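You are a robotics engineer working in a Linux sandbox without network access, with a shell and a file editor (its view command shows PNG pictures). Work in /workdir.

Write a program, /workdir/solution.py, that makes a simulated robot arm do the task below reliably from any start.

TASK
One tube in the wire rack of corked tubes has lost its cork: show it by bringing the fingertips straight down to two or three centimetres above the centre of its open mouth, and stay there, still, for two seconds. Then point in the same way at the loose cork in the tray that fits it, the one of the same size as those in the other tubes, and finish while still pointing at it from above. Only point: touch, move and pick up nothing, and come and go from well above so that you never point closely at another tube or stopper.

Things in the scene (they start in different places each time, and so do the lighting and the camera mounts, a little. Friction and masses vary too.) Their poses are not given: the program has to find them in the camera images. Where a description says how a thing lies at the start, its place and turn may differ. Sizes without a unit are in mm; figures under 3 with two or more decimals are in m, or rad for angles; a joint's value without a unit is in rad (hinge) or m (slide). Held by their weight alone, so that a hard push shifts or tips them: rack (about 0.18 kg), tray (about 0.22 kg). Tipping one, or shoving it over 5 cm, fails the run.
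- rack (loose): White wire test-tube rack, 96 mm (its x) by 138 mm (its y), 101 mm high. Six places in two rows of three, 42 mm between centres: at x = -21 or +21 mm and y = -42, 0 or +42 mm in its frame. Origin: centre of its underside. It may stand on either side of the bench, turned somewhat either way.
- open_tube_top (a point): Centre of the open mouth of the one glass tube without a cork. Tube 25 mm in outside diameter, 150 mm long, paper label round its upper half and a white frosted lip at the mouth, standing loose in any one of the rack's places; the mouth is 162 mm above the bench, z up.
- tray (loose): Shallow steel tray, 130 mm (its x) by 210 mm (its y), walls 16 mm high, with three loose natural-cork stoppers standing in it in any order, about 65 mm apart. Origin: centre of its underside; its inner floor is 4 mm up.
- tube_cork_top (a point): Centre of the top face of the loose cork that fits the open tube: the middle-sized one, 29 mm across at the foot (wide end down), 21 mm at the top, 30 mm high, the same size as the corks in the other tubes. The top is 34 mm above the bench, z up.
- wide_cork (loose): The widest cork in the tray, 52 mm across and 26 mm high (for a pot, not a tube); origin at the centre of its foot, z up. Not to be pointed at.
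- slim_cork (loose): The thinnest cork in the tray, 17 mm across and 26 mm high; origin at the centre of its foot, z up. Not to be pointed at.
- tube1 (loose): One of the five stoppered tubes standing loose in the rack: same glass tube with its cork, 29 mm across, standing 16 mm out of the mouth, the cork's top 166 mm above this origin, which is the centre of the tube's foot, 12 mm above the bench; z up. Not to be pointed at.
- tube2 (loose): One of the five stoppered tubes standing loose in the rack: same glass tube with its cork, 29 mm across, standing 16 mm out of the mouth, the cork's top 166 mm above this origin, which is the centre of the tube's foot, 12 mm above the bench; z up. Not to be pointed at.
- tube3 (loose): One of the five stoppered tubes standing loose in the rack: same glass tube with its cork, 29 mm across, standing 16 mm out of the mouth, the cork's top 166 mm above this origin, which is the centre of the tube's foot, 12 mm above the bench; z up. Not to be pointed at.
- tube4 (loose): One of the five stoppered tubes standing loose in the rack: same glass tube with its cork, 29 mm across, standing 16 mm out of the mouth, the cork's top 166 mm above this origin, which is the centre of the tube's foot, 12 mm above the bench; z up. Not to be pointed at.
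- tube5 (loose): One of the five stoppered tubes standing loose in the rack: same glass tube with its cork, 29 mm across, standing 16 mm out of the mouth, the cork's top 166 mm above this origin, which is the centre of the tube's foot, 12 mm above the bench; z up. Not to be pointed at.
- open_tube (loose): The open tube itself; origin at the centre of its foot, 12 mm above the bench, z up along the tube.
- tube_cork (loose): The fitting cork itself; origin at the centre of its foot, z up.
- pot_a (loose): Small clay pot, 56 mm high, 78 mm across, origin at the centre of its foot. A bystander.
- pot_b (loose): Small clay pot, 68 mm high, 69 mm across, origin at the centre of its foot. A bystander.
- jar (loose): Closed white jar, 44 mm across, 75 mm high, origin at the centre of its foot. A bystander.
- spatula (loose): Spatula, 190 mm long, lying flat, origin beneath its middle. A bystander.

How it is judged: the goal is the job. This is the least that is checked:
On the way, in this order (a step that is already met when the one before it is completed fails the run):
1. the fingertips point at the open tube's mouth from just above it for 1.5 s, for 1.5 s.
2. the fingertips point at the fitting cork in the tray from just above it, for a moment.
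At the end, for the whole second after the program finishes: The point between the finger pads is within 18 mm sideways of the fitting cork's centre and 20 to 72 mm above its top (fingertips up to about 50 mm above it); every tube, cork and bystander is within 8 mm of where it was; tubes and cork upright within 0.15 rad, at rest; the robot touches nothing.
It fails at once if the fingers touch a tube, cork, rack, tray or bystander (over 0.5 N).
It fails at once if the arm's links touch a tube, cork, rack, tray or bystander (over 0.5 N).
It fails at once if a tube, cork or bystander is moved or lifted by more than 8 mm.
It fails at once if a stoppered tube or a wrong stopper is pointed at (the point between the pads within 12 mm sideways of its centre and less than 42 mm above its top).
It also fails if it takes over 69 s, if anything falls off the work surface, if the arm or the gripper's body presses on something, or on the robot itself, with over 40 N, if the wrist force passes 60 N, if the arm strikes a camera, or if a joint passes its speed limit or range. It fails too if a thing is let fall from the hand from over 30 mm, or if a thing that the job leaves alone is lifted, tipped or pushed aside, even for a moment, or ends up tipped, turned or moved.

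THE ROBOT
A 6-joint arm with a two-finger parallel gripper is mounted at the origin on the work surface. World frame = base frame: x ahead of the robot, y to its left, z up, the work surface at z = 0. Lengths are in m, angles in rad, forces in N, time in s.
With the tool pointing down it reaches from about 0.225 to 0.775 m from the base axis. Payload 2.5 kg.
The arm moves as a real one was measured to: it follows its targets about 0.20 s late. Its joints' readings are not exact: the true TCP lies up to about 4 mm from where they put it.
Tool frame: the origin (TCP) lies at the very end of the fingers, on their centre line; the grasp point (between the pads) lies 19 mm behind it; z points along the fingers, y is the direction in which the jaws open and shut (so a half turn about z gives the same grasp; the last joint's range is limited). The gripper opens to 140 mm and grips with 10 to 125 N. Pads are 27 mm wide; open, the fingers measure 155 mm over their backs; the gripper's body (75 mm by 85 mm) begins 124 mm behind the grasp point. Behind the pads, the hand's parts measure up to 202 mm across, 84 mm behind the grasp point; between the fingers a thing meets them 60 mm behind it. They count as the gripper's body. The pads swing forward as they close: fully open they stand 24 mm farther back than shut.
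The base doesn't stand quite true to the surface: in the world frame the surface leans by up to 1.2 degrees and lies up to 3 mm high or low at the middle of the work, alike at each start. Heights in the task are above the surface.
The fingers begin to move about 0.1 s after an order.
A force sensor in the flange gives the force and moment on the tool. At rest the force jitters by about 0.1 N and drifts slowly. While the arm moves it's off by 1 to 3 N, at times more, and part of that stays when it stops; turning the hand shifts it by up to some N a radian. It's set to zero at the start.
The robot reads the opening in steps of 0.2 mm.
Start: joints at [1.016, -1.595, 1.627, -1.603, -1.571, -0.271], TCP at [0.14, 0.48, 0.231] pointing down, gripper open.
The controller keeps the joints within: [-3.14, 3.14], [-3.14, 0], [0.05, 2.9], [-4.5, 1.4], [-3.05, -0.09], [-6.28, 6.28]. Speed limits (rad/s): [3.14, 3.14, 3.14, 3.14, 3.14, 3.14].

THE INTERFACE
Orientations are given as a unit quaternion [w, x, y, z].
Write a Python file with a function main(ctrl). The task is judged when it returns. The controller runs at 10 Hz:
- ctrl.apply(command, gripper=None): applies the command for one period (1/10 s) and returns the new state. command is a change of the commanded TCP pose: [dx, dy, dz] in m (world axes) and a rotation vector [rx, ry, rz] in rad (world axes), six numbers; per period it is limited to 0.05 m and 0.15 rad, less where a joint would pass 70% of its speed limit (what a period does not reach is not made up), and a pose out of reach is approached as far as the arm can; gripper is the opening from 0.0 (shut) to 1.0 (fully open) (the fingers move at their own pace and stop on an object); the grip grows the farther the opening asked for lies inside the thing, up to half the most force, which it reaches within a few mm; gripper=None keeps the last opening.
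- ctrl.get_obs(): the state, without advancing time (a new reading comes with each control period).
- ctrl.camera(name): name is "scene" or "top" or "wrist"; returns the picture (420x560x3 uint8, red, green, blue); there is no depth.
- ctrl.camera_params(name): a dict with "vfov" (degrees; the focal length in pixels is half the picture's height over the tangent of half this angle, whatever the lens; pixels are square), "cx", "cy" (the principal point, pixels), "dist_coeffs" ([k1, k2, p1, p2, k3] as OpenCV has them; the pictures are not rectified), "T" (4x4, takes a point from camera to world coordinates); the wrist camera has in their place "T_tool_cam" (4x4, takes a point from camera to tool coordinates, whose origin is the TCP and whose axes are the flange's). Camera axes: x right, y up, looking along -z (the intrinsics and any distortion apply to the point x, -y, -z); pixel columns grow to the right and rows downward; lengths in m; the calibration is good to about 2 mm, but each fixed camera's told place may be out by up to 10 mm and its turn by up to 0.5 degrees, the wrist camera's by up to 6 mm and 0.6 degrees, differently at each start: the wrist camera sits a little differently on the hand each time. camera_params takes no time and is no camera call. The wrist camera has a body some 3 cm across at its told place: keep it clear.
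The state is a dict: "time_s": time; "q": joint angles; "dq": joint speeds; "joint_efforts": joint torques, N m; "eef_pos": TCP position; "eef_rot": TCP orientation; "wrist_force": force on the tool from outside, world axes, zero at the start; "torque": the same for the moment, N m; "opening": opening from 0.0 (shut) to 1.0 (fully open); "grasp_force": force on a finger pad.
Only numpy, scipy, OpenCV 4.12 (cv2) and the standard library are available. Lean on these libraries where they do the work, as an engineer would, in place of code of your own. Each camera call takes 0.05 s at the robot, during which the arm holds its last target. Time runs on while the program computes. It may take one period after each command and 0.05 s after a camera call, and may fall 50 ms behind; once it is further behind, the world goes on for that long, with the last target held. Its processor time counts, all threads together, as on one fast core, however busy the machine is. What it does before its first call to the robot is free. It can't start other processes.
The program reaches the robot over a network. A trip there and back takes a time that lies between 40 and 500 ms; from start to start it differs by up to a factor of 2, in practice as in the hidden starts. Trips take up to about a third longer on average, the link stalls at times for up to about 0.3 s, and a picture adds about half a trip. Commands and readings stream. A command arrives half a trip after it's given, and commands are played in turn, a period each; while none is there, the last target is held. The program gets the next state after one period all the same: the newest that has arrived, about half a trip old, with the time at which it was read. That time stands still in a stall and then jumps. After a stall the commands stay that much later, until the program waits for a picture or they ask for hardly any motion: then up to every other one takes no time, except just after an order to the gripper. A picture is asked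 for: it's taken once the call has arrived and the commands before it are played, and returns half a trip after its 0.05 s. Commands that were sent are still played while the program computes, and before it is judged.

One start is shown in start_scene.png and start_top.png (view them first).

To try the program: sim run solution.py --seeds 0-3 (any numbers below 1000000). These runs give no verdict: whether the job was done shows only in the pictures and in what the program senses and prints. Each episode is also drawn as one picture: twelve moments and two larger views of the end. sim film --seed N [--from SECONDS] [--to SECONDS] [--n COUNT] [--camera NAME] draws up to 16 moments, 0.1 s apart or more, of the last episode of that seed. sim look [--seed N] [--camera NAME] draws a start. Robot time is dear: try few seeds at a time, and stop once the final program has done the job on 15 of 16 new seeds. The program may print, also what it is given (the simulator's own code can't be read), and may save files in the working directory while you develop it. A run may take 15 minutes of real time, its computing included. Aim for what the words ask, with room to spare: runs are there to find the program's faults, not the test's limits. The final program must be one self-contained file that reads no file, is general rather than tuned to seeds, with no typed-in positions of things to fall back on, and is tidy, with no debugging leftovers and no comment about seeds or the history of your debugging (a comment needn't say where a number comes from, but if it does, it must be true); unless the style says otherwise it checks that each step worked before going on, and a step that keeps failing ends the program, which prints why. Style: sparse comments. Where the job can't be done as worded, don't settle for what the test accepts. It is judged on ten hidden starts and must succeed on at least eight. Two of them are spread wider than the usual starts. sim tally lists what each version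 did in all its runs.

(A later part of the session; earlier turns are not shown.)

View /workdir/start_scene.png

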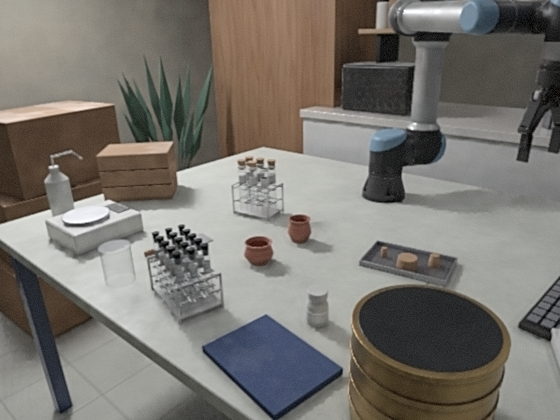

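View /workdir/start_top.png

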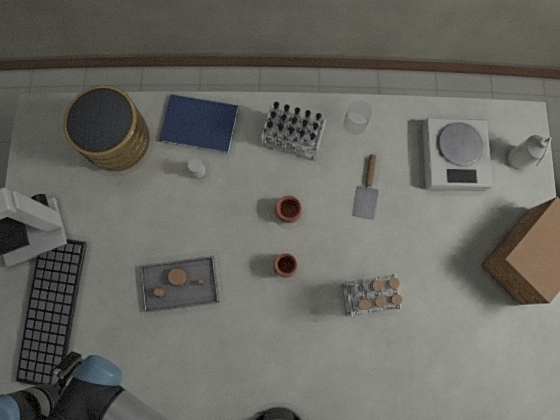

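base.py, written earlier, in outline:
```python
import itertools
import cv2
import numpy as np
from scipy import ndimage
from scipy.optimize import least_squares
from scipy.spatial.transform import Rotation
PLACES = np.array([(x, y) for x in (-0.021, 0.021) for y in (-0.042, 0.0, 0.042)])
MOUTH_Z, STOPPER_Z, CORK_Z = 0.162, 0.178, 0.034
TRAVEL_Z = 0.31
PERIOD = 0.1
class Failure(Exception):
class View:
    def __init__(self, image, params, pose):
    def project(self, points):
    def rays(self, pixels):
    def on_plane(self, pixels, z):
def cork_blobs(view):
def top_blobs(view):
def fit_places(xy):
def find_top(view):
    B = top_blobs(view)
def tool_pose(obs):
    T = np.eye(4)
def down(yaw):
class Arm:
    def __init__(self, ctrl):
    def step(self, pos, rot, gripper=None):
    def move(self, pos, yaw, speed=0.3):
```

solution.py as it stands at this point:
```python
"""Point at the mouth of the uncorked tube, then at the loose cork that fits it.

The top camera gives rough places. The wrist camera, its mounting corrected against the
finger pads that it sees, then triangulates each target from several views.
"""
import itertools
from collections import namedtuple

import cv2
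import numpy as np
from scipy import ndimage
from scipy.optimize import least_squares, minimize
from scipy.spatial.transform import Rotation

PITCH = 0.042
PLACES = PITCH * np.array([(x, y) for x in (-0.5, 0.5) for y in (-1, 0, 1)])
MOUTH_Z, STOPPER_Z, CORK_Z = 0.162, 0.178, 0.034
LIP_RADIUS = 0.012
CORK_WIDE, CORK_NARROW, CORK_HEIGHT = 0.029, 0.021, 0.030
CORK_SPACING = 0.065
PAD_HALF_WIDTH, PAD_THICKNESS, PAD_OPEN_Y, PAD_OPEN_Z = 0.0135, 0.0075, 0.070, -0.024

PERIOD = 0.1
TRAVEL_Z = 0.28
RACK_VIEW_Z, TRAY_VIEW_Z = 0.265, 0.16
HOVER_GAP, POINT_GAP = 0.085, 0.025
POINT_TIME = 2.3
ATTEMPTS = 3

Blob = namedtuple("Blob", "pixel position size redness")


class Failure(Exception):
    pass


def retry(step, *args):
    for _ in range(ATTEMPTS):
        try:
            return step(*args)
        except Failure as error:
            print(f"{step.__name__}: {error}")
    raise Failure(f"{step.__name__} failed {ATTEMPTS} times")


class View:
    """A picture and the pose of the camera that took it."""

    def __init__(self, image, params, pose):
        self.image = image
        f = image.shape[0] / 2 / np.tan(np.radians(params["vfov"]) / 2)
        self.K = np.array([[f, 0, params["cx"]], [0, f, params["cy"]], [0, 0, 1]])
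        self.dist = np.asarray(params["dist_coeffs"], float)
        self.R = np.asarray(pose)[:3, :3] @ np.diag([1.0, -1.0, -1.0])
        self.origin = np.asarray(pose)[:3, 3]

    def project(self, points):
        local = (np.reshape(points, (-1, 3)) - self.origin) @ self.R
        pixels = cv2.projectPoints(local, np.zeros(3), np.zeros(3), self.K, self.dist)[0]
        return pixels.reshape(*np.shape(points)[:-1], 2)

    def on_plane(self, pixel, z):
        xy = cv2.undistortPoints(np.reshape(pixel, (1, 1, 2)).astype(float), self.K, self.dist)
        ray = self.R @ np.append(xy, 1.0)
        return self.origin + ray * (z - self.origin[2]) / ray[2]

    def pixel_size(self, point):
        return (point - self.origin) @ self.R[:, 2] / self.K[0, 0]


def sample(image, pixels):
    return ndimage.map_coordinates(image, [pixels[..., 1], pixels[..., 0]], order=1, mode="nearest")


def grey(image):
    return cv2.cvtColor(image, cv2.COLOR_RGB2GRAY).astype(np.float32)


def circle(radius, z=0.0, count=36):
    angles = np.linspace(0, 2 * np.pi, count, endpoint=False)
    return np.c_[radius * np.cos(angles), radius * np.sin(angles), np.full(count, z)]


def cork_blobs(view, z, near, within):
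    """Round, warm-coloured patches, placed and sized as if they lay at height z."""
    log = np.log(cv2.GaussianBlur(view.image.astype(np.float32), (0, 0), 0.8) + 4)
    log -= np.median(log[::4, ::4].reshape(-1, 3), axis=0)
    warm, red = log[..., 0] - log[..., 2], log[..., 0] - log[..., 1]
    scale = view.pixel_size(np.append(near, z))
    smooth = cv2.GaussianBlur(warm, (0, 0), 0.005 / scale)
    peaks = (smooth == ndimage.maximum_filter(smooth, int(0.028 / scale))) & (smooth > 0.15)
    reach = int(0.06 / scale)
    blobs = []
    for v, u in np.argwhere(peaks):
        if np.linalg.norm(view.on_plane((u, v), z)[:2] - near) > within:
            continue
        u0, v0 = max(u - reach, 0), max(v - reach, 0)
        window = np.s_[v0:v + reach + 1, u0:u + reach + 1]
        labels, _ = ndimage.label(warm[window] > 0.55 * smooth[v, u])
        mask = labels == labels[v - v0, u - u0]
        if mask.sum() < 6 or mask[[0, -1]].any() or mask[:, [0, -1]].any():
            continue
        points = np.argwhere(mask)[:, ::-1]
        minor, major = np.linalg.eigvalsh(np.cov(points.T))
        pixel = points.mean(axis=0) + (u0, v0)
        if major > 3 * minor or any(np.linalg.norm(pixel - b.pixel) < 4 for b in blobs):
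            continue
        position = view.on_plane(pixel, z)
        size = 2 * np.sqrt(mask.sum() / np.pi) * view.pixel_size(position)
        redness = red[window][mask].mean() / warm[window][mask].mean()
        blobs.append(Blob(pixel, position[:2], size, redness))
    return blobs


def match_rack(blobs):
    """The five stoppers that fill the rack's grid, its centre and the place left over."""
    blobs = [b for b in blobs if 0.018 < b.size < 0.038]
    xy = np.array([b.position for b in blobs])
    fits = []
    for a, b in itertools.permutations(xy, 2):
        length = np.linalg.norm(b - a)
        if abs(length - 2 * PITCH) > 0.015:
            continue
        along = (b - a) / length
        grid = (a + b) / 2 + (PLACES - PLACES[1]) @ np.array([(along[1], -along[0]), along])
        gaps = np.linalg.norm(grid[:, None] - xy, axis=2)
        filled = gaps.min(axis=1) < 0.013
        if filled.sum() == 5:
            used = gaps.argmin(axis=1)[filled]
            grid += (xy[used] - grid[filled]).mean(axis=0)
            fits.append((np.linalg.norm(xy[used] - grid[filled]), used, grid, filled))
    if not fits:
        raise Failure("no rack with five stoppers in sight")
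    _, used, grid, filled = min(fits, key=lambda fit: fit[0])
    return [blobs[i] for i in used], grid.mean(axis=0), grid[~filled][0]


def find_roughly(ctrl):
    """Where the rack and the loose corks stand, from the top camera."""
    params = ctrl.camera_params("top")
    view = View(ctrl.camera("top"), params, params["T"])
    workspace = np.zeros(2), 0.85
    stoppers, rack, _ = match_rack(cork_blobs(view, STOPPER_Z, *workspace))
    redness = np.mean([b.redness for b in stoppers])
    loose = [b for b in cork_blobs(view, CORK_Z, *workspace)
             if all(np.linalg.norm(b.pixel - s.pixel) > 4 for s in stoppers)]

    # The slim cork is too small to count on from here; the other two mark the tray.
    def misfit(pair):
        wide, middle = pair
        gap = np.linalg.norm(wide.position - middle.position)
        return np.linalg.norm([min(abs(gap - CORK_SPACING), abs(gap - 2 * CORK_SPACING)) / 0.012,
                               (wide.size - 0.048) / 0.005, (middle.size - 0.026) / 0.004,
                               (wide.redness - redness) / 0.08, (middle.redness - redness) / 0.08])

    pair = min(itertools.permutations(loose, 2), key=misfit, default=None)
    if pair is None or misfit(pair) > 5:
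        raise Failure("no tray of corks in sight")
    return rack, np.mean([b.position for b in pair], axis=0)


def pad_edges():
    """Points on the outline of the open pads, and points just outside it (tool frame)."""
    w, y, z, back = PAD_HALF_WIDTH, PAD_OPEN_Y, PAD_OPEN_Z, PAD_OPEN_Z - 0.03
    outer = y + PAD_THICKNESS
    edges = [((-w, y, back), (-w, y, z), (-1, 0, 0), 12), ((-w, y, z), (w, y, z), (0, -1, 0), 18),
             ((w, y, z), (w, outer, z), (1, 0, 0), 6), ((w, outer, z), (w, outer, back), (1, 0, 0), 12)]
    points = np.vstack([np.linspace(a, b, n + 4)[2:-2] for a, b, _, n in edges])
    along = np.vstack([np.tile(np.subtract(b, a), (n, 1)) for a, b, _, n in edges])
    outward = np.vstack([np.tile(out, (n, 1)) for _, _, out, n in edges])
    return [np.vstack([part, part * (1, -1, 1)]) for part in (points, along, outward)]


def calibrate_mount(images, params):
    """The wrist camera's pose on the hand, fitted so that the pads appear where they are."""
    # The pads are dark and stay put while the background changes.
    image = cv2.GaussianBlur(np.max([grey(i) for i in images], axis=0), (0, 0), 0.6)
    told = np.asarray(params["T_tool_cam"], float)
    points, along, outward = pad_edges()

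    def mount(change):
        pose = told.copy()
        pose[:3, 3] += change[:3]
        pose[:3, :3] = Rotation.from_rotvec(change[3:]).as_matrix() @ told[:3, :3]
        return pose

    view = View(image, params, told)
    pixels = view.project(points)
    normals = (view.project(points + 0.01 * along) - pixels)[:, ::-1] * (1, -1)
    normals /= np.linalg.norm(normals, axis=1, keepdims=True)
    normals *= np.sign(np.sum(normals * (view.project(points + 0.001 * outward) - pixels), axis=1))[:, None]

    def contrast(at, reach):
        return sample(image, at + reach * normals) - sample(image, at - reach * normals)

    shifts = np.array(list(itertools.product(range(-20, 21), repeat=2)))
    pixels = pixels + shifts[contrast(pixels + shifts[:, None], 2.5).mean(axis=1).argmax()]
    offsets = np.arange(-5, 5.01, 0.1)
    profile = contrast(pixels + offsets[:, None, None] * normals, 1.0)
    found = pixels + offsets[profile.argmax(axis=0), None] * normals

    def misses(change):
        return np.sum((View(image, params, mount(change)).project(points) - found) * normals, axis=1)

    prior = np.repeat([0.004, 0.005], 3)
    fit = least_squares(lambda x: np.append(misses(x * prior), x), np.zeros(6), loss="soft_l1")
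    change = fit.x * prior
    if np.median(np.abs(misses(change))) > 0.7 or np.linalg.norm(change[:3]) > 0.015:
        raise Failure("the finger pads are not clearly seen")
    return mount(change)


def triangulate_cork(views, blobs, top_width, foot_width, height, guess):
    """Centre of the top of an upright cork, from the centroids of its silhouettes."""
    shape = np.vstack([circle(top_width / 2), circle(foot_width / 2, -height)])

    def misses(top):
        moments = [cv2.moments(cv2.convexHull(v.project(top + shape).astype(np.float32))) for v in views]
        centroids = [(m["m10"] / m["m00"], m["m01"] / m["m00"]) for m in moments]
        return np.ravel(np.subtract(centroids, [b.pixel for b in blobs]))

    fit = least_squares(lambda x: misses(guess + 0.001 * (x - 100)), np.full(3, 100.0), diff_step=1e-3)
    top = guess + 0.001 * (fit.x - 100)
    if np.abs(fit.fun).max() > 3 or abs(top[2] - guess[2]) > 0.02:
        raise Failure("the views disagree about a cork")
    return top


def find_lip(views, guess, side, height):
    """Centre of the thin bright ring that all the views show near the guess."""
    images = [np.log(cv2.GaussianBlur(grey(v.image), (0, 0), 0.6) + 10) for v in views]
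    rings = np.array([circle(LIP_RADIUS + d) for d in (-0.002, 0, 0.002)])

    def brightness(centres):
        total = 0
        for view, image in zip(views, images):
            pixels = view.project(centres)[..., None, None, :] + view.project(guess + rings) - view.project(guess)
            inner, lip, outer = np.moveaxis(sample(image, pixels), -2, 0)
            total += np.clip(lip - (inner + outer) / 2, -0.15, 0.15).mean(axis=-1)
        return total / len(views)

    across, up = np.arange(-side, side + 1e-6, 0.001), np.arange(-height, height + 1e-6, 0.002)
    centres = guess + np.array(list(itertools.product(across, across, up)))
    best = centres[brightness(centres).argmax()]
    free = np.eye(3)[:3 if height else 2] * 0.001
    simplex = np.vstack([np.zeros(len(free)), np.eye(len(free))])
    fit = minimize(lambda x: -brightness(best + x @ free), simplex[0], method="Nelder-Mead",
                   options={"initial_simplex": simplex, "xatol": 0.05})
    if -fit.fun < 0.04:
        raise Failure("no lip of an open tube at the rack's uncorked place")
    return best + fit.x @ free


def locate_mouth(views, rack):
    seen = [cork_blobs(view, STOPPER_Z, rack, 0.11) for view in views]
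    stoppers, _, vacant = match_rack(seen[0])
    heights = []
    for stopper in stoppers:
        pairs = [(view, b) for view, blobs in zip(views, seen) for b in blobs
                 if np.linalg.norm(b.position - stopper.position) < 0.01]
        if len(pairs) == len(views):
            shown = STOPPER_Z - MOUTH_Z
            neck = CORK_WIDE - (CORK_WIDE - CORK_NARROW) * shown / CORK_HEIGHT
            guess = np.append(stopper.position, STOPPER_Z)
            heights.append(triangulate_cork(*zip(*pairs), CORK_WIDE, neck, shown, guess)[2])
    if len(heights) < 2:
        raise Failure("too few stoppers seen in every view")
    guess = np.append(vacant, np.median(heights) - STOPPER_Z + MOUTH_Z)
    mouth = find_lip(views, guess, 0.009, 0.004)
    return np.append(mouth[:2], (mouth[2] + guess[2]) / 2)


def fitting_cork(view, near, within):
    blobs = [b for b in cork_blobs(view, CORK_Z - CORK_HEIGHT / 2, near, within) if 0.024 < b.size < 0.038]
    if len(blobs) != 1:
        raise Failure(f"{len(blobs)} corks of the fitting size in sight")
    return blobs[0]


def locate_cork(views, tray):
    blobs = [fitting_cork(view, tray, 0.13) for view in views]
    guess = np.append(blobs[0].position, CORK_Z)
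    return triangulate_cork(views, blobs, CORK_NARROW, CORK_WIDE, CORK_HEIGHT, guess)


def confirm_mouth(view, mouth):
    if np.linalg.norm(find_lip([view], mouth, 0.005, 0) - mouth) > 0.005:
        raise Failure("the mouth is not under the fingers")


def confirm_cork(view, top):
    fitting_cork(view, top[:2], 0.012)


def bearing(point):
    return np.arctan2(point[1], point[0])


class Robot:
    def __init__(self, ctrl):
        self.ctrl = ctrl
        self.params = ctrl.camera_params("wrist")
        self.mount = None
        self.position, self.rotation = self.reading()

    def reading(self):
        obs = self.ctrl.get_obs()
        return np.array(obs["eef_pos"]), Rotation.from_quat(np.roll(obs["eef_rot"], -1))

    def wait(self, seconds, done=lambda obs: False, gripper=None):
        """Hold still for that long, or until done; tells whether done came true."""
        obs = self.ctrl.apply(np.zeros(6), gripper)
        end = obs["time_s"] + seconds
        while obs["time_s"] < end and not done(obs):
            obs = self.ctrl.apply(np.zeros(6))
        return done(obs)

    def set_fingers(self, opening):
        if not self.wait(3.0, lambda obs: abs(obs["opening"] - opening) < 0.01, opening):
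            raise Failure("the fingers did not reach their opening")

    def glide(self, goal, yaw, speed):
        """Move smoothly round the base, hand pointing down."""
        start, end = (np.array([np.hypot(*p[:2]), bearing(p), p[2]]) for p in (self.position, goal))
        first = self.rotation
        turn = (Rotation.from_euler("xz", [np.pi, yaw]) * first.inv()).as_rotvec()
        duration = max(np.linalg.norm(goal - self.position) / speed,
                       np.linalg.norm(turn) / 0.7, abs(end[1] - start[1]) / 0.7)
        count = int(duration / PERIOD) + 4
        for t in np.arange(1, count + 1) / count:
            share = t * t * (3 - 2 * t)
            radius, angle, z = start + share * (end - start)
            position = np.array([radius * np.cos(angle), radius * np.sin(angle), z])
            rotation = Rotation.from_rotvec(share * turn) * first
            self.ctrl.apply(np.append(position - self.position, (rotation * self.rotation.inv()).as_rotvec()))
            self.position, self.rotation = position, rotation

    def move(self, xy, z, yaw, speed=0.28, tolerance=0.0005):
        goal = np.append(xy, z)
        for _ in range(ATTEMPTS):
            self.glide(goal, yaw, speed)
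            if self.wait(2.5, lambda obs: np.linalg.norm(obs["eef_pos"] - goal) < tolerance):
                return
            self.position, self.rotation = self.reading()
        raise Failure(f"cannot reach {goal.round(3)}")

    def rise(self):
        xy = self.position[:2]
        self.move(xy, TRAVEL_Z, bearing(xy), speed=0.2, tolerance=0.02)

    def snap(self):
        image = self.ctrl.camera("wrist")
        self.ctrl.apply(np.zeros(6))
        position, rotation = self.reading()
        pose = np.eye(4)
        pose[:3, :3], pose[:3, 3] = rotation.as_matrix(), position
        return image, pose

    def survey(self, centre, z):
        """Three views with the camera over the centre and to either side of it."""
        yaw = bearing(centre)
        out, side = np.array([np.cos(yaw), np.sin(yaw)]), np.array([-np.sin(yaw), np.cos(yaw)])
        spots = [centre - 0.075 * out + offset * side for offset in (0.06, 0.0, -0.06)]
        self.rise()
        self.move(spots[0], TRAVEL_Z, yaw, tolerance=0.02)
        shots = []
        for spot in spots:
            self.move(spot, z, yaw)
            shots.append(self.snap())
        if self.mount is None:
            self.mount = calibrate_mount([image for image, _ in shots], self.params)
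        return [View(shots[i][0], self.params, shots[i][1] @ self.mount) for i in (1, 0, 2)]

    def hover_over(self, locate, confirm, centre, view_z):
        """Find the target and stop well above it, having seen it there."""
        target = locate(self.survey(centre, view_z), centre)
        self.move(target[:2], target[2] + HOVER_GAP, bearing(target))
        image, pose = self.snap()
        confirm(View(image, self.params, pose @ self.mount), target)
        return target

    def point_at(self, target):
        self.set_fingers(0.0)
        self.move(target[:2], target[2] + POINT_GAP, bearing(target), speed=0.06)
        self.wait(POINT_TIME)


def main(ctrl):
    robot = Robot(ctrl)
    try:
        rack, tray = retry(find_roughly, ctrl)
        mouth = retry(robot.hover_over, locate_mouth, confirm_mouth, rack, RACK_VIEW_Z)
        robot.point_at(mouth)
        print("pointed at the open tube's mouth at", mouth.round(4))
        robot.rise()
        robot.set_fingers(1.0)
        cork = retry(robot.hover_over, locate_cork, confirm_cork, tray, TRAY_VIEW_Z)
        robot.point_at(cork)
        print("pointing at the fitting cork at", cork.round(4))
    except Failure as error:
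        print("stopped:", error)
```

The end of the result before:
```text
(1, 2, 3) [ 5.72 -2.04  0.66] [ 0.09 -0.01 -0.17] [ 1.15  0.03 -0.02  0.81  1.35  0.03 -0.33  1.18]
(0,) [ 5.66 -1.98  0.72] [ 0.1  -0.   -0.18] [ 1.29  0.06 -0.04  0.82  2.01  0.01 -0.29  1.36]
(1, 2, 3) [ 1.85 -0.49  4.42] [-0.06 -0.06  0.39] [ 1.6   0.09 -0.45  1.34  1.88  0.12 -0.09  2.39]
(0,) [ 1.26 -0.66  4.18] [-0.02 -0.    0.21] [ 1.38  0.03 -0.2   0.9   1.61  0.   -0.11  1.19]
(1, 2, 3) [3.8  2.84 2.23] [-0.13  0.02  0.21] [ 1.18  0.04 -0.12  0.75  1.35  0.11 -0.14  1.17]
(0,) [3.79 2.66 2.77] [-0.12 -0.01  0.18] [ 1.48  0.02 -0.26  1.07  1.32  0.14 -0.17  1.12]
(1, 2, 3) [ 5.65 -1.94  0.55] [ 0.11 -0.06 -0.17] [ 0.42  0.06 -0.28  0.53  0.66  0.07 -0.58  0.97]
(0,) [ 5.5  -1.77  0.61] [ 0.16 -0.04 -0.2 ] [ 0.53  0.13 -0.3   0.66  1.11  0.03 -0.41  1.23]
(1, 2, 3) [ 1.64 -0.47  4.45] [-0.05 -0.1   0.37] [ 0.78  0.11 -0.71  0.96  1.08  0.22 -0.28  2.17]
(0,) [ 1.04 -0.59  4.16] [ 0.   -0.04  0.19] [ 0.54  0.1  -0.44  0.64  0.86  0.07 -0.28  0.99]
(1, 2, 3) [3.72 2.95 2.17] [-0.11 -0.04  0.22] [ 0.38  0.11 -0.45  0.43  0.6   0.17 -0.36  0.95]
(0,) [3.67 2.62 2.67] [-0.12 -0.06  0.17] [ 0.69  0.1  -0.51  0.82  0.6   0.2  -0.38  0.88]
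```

```bash
cd /workdir; python3 - <<'E'
s=open('solution.py').read()
s=s.replace('np.zeros(6), loss="soft_l1")','np.zeros(6), loss="soft_l1", f_scale=1.5)')
s=s.replace('if np.median(np.abs(misses(change))) > 0.7 or','if np.mean(np.abs(misses(change)) < 2.5) < 0.75 or')
open('solution.py','w').write(s)
E
python3 off.py
```

```text
top [634.8 169.5] [ 575.5 -300.2] 0.03806185500000003
 mount [ 5.7 -2.   0.7] [ 1.   0.  -1.6] 0.03959844499999998
 mount [ 5.5 -1.8  0.7] [ 1.3  0.2 -1.8] 0.03416772200000007
 mount [ 5.6 -1.9  0.7] [ 1.3  0.1 -1.7] 0.029495170999999987
 mouth [660.4 200.2 161.1] 0.14835210599999993
  lip [660.4 200.2 160.8] [array([-0.1, -0.1,  0. ]), array([-0.1, -0.1,  0. ]), array([-0. ,  0.4,  0. ]), array([-0.7, -0.5,  0. ])]
  sizes [[np.float64(49.9), np.float64(27.6)], [np.float64(53.7), np.float64(17.1), np.float64(28.0)], [np.float64(51.2), np.float64(17.6), np.float64(26.0)], [np.float64(52.5), np.float64(18.8), np.float64(28.5)]]
 cork [ 546.7 -332.    38.3] 0.04990039000000013 [ 0.9 -0.5]
top [ 450.7 -254.2] [415.5 273.2] 0.03158046300000006
 mount [ 2.  -0.6  4.4] [-0.8 -0.8  4. ] 0.03028283200000015
 mount [ 1.2 -0.8  4.3] [-0.6  0.   2.2] 0.03275243199999989
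 mount [ 1.2 -0.6  4.2] [-0.1  0.1  2.1] 0.02937737100000004
 mouth [ 483.6 -281.   162.3] 0.14558510599999996
  lip [ 483.6 -281.   161.4] [array([0.1, 0.3, 0. ]), array([ 0.1, -0.4,  0. ]), array([ 0.1, -0.4,  0. ]), array([-0.4, -0.2,  0. ])]
  sizes [[np.float64(18.4), np.float64(49.7), np.float64(25.9)], [np.float64(52.0), np.float64(26.7)], [np.float64(19.5), np.float64(49.9), np.float64(24.9)], [np.float64(18.3), np.float64(48.2), np.float64(26.2)]]
 cork [400.4 259.4  33. ] 0.04635734800000013 [1.2 0.7]
top [ 601.5 -190.8] [574.8 346.4] 0.03333987299999963
 mount [3.8 2.8 2.2] [-1.4  0.3  2.1] 0.031783970999999855
 mount [3.8 2.8 2.3] [-1.6  0.1  2.3] 0.028705462000000015
 mount [3.8 2.6 2.8] [-1.4 -0.   1.8] 0.027749309999999916
 mouth [ 632.1 -201.   162.6] 0.1293257200000002
  lip [ 632.1 -201.   162.6] [array([-0.1,  0. ,  0. ]), array([-0.8, -0. ,  0. ]), array([ 0.2, -0.1,  0. ]), array([-0.8,  0. ,  0. ])]
  sizes [[np.float64(49.7), np.float64(17.5), np.float64(26.8)], [np.float64(51.9), np.float64(21.2), np.float64(25.7)], [np.float64(49.9), np.float64(19.3), np.float64(25.0)], [np.float64(48.6), np.float64(19.1), np.float64(25.9)]]
 cork [578.9 302.6  36.6] 0.04205940599999991 [1.  0.6]
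1 [ 601.6 -190.8  574.7  346.6]
2 [ 611.3  187.4  576.7 -279. ]
3 [ 443.7 -245.9  445.4  281.3]
4 [ 590.4  244.2  461.9 -201.9]
5 [ 463.8 -215.2  506.9  302.3]
6 [ 540.8 -321.7  472.6  164.4]
9 [ 379.8 -110.9  522.1  217. ]
10 [ 486.1  221.9  680.3 -166.2]
11 [ 532.6  300.7  499.6 -233.1]
12 [ 554.9  173.1  536.6 -267.9]
13 [ 518.2  331.3  430.1 -246.1]
14 [ 404.1 -184.4  397.1  203.2]
15 [ 570.9 -127.   597.4  266.1]
16 [ 556.9 -127.7  493.3  226.5]
17 [ 521.5  294.7  487.4 -302.4]
18 [ 394.5 -236.4  466.   379.8]
```

```bash
cd /workdir; cat > off3.py <<'E'
import solution as S, numpy as np, pickle, glob, time, cv2
from base import tool_pose
rows=[]
for f in sorted(glob.glob('d/c_*')):
    D=pickle.load(open(f,'rb')); V=D['views']; p=D['wp']
    M=S.calibrate_mount([V[i][1] for i in (1,2,3)],p)
    W=[S.View(v[1],p,tool_pose(v[2])@M) for v in V]
    c=S.locate_cork([W[8],W[6],W[7]],D['corks'][1]); r=[]
    for i in (6,8,7):
        u,v=W[i].project(c).astype(int); im=W[i].image[v-22:v+22,u-22:u+22].astype(np.float32)
        g=cv2.GaussianBlur(im,(0,0),.8)
        for x in (im[:,:,::-1]*1.3,np.dstack([(g[...,0]-g[...,2])*3]*3),np.dstack([np.log((g[...,0]+4)/(g[...,2]+4))*300]*3)):
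            b=cv2.resize(x.clip(0,255).astype(np.uint8),None,fx=5,fy=5,interpolation=cv2.INTER_CUBIC)
            h=cv2.convexHull(((W[i].project(c+np.vstack([S.circle(.0105),S.circle(.0145,-.03)]))-(u-22,v-22)+.5)*5).astype(np.int32))
            for q in h[:,0]: cv2.circle(b,tuple(q),1,(0,255,0))
            r.append(b)
    rows.append(np.hstack(r))
cv2.imwrite('m.png',np.vstack(rows))
E
python3 off3.py
```

View /workdir/m.png

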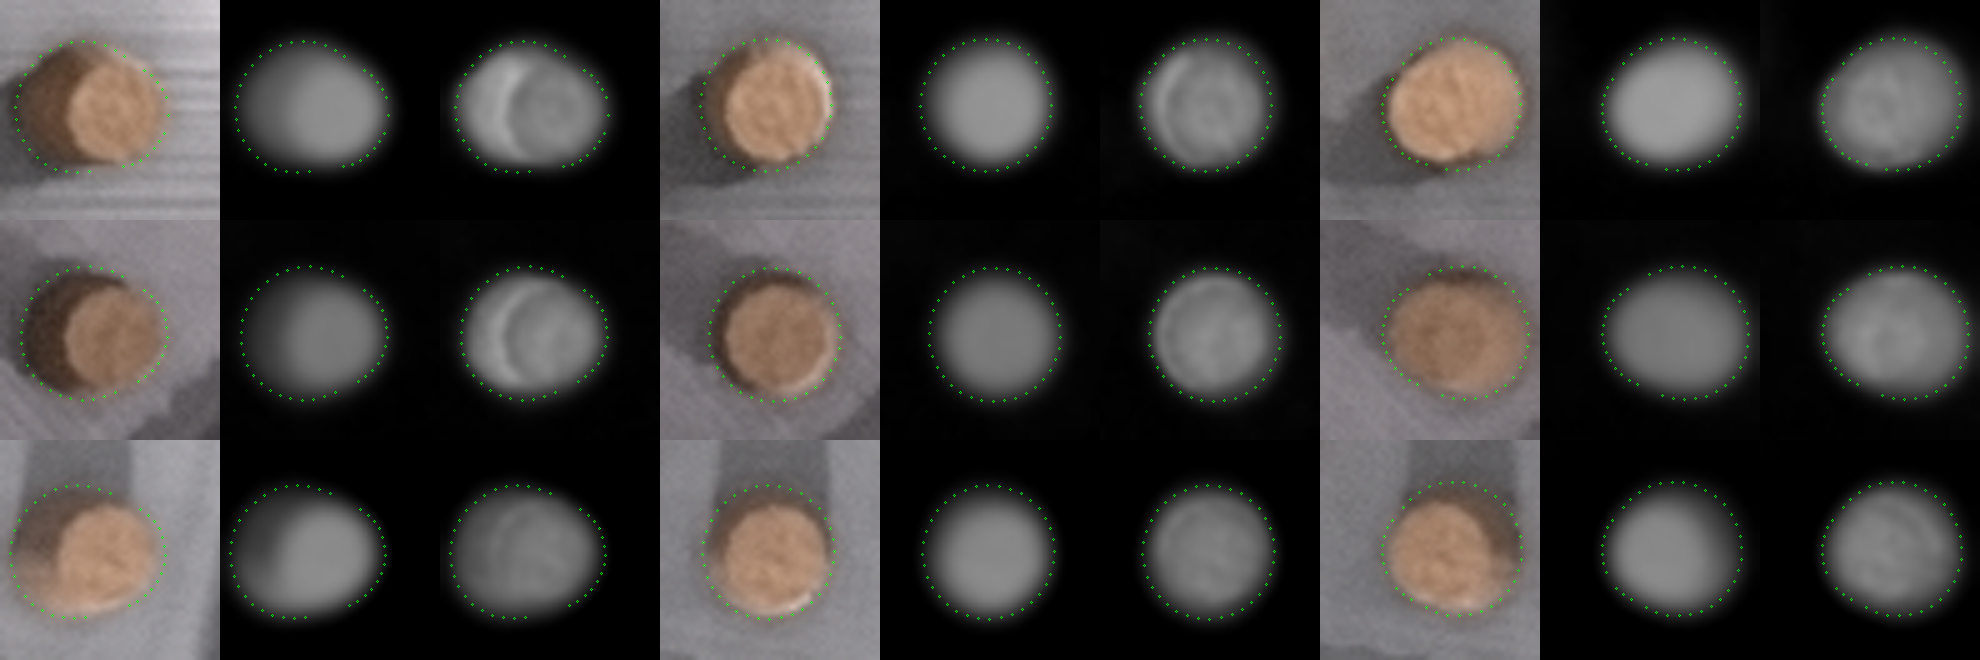

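```bash
cd /workdir; cat > off3.py <<'E'
import solution as S, numpy as np, pickle, glob, time, cv2
from base import tool_pose
np.set_printoptions(precision=2,suppress=True,linewidth=200)
def sweep(views,top,radius):
    g=np.mgrid[-radius:radius:0.0008,-radius:radius:0.0008,0:1].reshape(3,-1).T; g=g[np.linalg.norm(g,axis=1)<radius]
    ims=[cv2.GaussianBlur(S.grey(v.image),(0,0),.7)-cv2.GaussianBlur(S.grey(v.image),(0,0),2.) for v in views]
    px=views[0].project(top); zs=top[2]+np.arange(-.02,.0201,.0005); sc=[]
    for z in zs:
        P=views[0].on_plane(px,z)+g
        c=np.corrcoef([S.sample(i,v.project(P)) for i,v in zip(ims,views)]); sc.append(c[np.triu_indices(len(views),1)].mean())
    return round(float(zs[np.argmax(sc)]*1e3),1),round(float(max(sc)),2)
for f in sorted(glob.glob('d/c_*')):
    D=pickle.load(open(f,'rb')); V=D['views']; p=D['wp']
    M=S.calibrate_mount([V[i][1] for i in (1,2,3)],p)
    W=[S.View(v[1],p,tool_pose(v[2])@M) for v in V]
    T=[W[8],W[6],W[7]]
    B=sorted(S.cork_blobs(T[0],.025,D['corks'][1],.15),key=lambda b:-b.size)
    print('wide',[sweep(T,np.append(B[0].position,.030),r) for r in (.015,.018,.021)],'mid',[sweep(T,np.append(B[1].position,.034),r) for r in (.007,.009,.011)])
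    R=[W[3],W[1],W[2]]
    st,_,_=S.match_rack(S.cork_blobs(R[0],.178,D['grid'].mean(0),.12))
    for r in (.011,.015): print([sweep(R,np.append(b.position,.178),r) for b in st])
E
python3 off3.py
```

```text
wide [(33.0, 0.95), (33.0, 0.95), (32.5, 0.94)] mid [(36.5, 0.98), (36.0, 0.93), (36.0, 0.87)]
[(175.0, 0.47), (176.5, 0.76), (177.5, 0.84), (178.0, 0.85), (177.5, 0.89)]
[(172.0, 0.49), (174.5, 0.58), (175.0, 0.4), (175.5, 0.56), (176.5, 0.47)]
wide [(27.5, 0.89), (27.5, 0.88), (27.5, 0.85)] mid [(31.5, 0.93), (30.0, 0.77), (29.5, 0.74)]
[(178.0, 0.84), (178.5, 0.88), (178.5, 0.47), (179.0, 0.89), (178.5, 0.92)]
[(177.5, 0.5), (178.5, 0.52), (177.0, 0.44), (177.0, 0.38), (178.5, 0.51)]
wide [(28.5, 0.93), (28.5, 0.93), (28.5, 0.9)] mid [(33.0, 0.94), (31.0, 0.83), (30.5, 0.84)]
[(180.0, 0.82), (180.5, 0.91), (179.0, 0.83), (179.5, 0.85), (179.5, 0.82)]
[(176.0, 0.23), (177.5, 0.25), (175.5, 0.6), (176.5, 0.48), (178.5, 0.56)]
```

```bash
cd /workdir; python3 - <<'E'
s=open('solution.py').read()
def cut(a,b,new):
    global s
    i=s.index(a); j=s.index(b,i); s=s[:i]+new+s[j:]
s=s.replace('''CORK_WIDE, CORK_NARROW, CORK_HEIGHT = 0.029, 0.021, 0.030
CORK_SPACING = 0.065
''','''WIDE_CORK_Z, CORK_HEIGHT, CORK_SPACING = 0.030, 0.030, 0.065
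''')
cut('def find_roughly','def pad_edges','''def match_tray(blobs):
    """The wide cork and the middle-sized one; the slim one is too faint to count on."""
    def misfit(pair):
        wide, middle = pair
        gap = np.linalg.norm(wide.position - middle.position)
        return np.linalg.norm([min(abs(gap - CORK_SPACING), abs(gap - 2 * CORK_SPACING)) / 0.015,
                               (wide.size - 0.049) / 0.005, (middle.size - 0.026) / 0.003,
                               (wide.redness - CORK_REDNESS) / 0.08, (middle.redness - CORK_REDNESS) / 0.08])

    pair = min(itertools.permutations(blobs, 2), key=misfit, default=None)
    if pair is None or misfit(pair) > 5:
        raise Failure("no tray of corks in sight")
    return pair


def find_roughly(ctrl):
    """Where the rack and the loose corks stand, from the top camera."""
    params = ctrl.camera_params("top")
    view = View(ctrl.camera("top"), params, params["T"])
    workspace = np.zeros(2), 0.85
    stoppers, rack, _ = match_rack(cork_blobs(view, STOPPER_Z, *workspace))
    loose = [b for b in cork_blobs(view, CORK_Z, *workspace)
             if all(np.linalg.norm(b.pixel - s.pixel) > 4 for s in stoppers)]
    return rack, np.mean([b.position for b in match_tray(loose)], axis=0)


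''')
s=s.replace('PAD_HALF_WIDTH, PAD_THICK','CORK_REDNESS = 0.52\nPAD_HALF_WIDTH, PAD_THICK',1)
cut('def triangulate_cork','def find_lip','''def bench_height(views, faces):
    """The bench's height under flat cork tops (xy, height, radius), found where their grain lines up."""
    images = [cv2.GaussianBlur(g, (0, 0), 0.7) - cv2.GaussianBlur(g, (0, 0), 2.0)
              for g in (grey(view.image) for view in views)]
    levels = np.arange(-0.02, 0.02, 0.0005)
    found = []
    for xy, height, radius in faces:
        disc = np.vstack([circle(r) for r in np.linspace(0.2, 1, 12) * radius])
        pixel = views[0].project(np.append(xy, height))
        patches = np.array([views[0].on_plane(pixel, height + level) + disc for level in levels])
        grain = np.stack([sample(i, v.project(patches)) for i, v in zip(images, views)], axis=1)
        match = [np.corrcoef(g)[np.triu_indices(len(views), 1)].mean() for g in grain]
        if max(match) > 0.55:
            found.append(levels[np.argmax(match)])
    if not found or np.median(np.abs(found - np.median(found))) > 0.003:
        raise Failure("the views disagree about the corks' height")
    return np.median(found)


''')
cut('def locate_mouth','def bearing','''def locate_mouth(views, rack):
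    stoppers, _, vacant = match_rack(cork_blobs(views[0], STOPPER_Z, rack, 0.11))
    bench = bench_height(views, [(b.position, STOPPER_Z, 0.010) for b in stoppers])
    guess = np.append(vacant, bench + MOUTH_Z)
    return np.append(find_lip(views, guess, 0.009, 0.004)[:2], guess[2])


def locate_cork(views, tray):
    wide, middle = match_tray(cork_blobs(views[0], CORK_Z - CORK_HEIGHT / 2, tray, 0.14))
    if middle.size < 0.0225:
        raise Failure("no cork of the fitting size in sight")
    bench = bench_height(views, [(wide.position, WIDE_CORK_Z, 0.016), (middle.position, CORK_Z, 0.007)])
    xy = views[0].on_plane(middle.pixel, bench + CORK_Z - CORK_HEIGHT / 2)[:2]
    return np.append(xy, bench + CORK_Z)


def confirm_mouth(view, mouth):
    if np.linalg.norm(find_lip([view], mouth, 0.005, 0) - mouth) > 0.004:
        raise Failure("the mouth is not under the fingers")


def confirm_cork(view, top):
    blobs = cork_blobs(view, top[2] - CORK_HEIGHT / 2, top[:2], 0.03)
    if not any(0.0225 < b.size < 0.038 and np.linalg.norm(b.position - top[:2]) < 0.005 for b in blobs):
        raise Failure("the fitting cork is not under the fingers")


''')
open('solution.py','w').write(s)
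E
cat > devtail.py <<'E'


import pickle, time
_main=main; _point=Robot.point_at; _snap=Robot.snap; LOG={'shots':[],'pt':[]}
def _s(self):
    r=_snap(self); LOG['shots'].append(r); return r
Robot.snap=_s
def _p(self,target):
    if SPIN:
        for a in (1.57,3.14,1.57,0):
            self.move(target[:2],target[2]+HOVER_GAP+.02,bearing(target)-a)
            im,pose=_snap(self); v=View(im,self.params,pose@self.mount)
            if target[2]>.1: q=find_lip([v],target,.009,0)[:2]
            else: q=cork_blobs(v,target[2]-.015,target[:2],.03)[0].position
            print(' spin',a,((q-target[:2])*1e3).round(1))
    _point(self,target)
    LOG['pt'].append((target,_snap(self),self.ctrl.camera('scene'),self.mount))
Robot.point_at=_p
def main(ctrl):
    LOG['wp']=ctrl.camera_params('wrist'); LOG['sp']=ctrl.camera_params('scene'); LOG['top']=(ctrl.camera('top'),ctrl.camera_params('top'))
    _main(ctrl)
    if LOG['pt']: print('mount',((LOG['pt'][0][3]-LOG['wp']['T_tool_cam'])[:3,3]*1e3).round(1))
    n='d/r_%d.pkl'%(time.time()*1000); print(n); pickle.dump(LOG,open(n,'wb'))
E
(cat solution.py devtail.py; echo "SPIN=True") > dev.py; sim run dev.py --seeds 4-5
```

```text
seed 4: ran (58.33 s, 0.33 s of it while the program computed)
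  peaks (forces smoothed over 0.04 s; joint_speed as a share of its limit): {'wrist_N': 1.18, 'joint_speed': 0.28}
  printed:
     spin 1.57 [0.4 1.1]
     spin 3.14 [0.6 0.4]
     spin 1.57 [0.5 1.2]
     spin 0 [0.4 0.9]
    pointed at the open tube's mouth at [0.6092 0.2772 0.161 ]
     spin 1.57 [-0.  -1.2]
     spin 3.14 [ 0.1 -0.9]
     spin 1.57 [-0.  -1.3]
     spin 0 [ 0.7 -1.2]
    pointing at the fitting cork at [ 0.4982 -0.2577  0.034 ]
    mount [ 0.1 -0.7 -2.8]
    d/r_1799219119534.pkl
seed 5: ran (60.44 s, 0.35 s of it while the program computed)
  peaks (forces smoothed over 0.04 s; joint_speed as a share of its limit): {'wrist_N': 0.92, 'joint_speed': 0.28}
  printed:
     spin 1.57 [0.2 0.5]
     spin 3.14 [0.2 0.3]
     spin 1.57 [0.2 0.6]
     spin 0 [0.5 0.2]
    pointed at the open tube's mouth at [ 0.4853 -0.281   0.1625]
     spin 1.57 [ 1.  -1.9]
     spin 3.14 [-0.6 -1.7]
     spin 1.57 [ 1.  -1.8]
     spin 0 [ 0.8 -0.3]
    pointing at the fitting cork at [0.5084 0.254  0.0313]
    mount [-2.8 -2.3 -0.5]
    d/r_1799219122064.pkl
seed 4 drawn, picture: /workdir/pics/film_6_4.png
seed 5 drawn, picture: /workdir/pics/film_6_5.png
2 run
```

View /workdir/pics/film_6_4.png

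```bash
cd /workdir; cat > show.py <<'E'
import solution as S, numpy as np, pickle, glob, sys, cv2
rows=[]
for f in sorted(glob.glob('d/r_*'))[int(sys.argv[1]):][:8]:
    D=pickle.load(open(f,'rb')); r=[]
    for t,(im,pose),sc,M in D['pt']:
        for img,v,h in ((im,S.View(im,D['wp'],pose@M),50),(sc,S.View(sc,D['sp'],D['sp']['T']),35)):
            u,w=v.project(t).astype(int); P=cv2.copyMakeBorder(img,h,h,h,h,0)
            r.append(cv2.resize(P[w:w+2*h,u:u+2*h,::-1],(400,400),interpolation=cv2.INTER_CUBIC))
    r+=[np.zeros((400,400,3),np.uint8)]*(4-len(r))
    rows.append(np.hstack(r))
cv2.imwrite('m.png',np.vstack(rows))
E
python3 show.py 0
```

View /workdir/m.png

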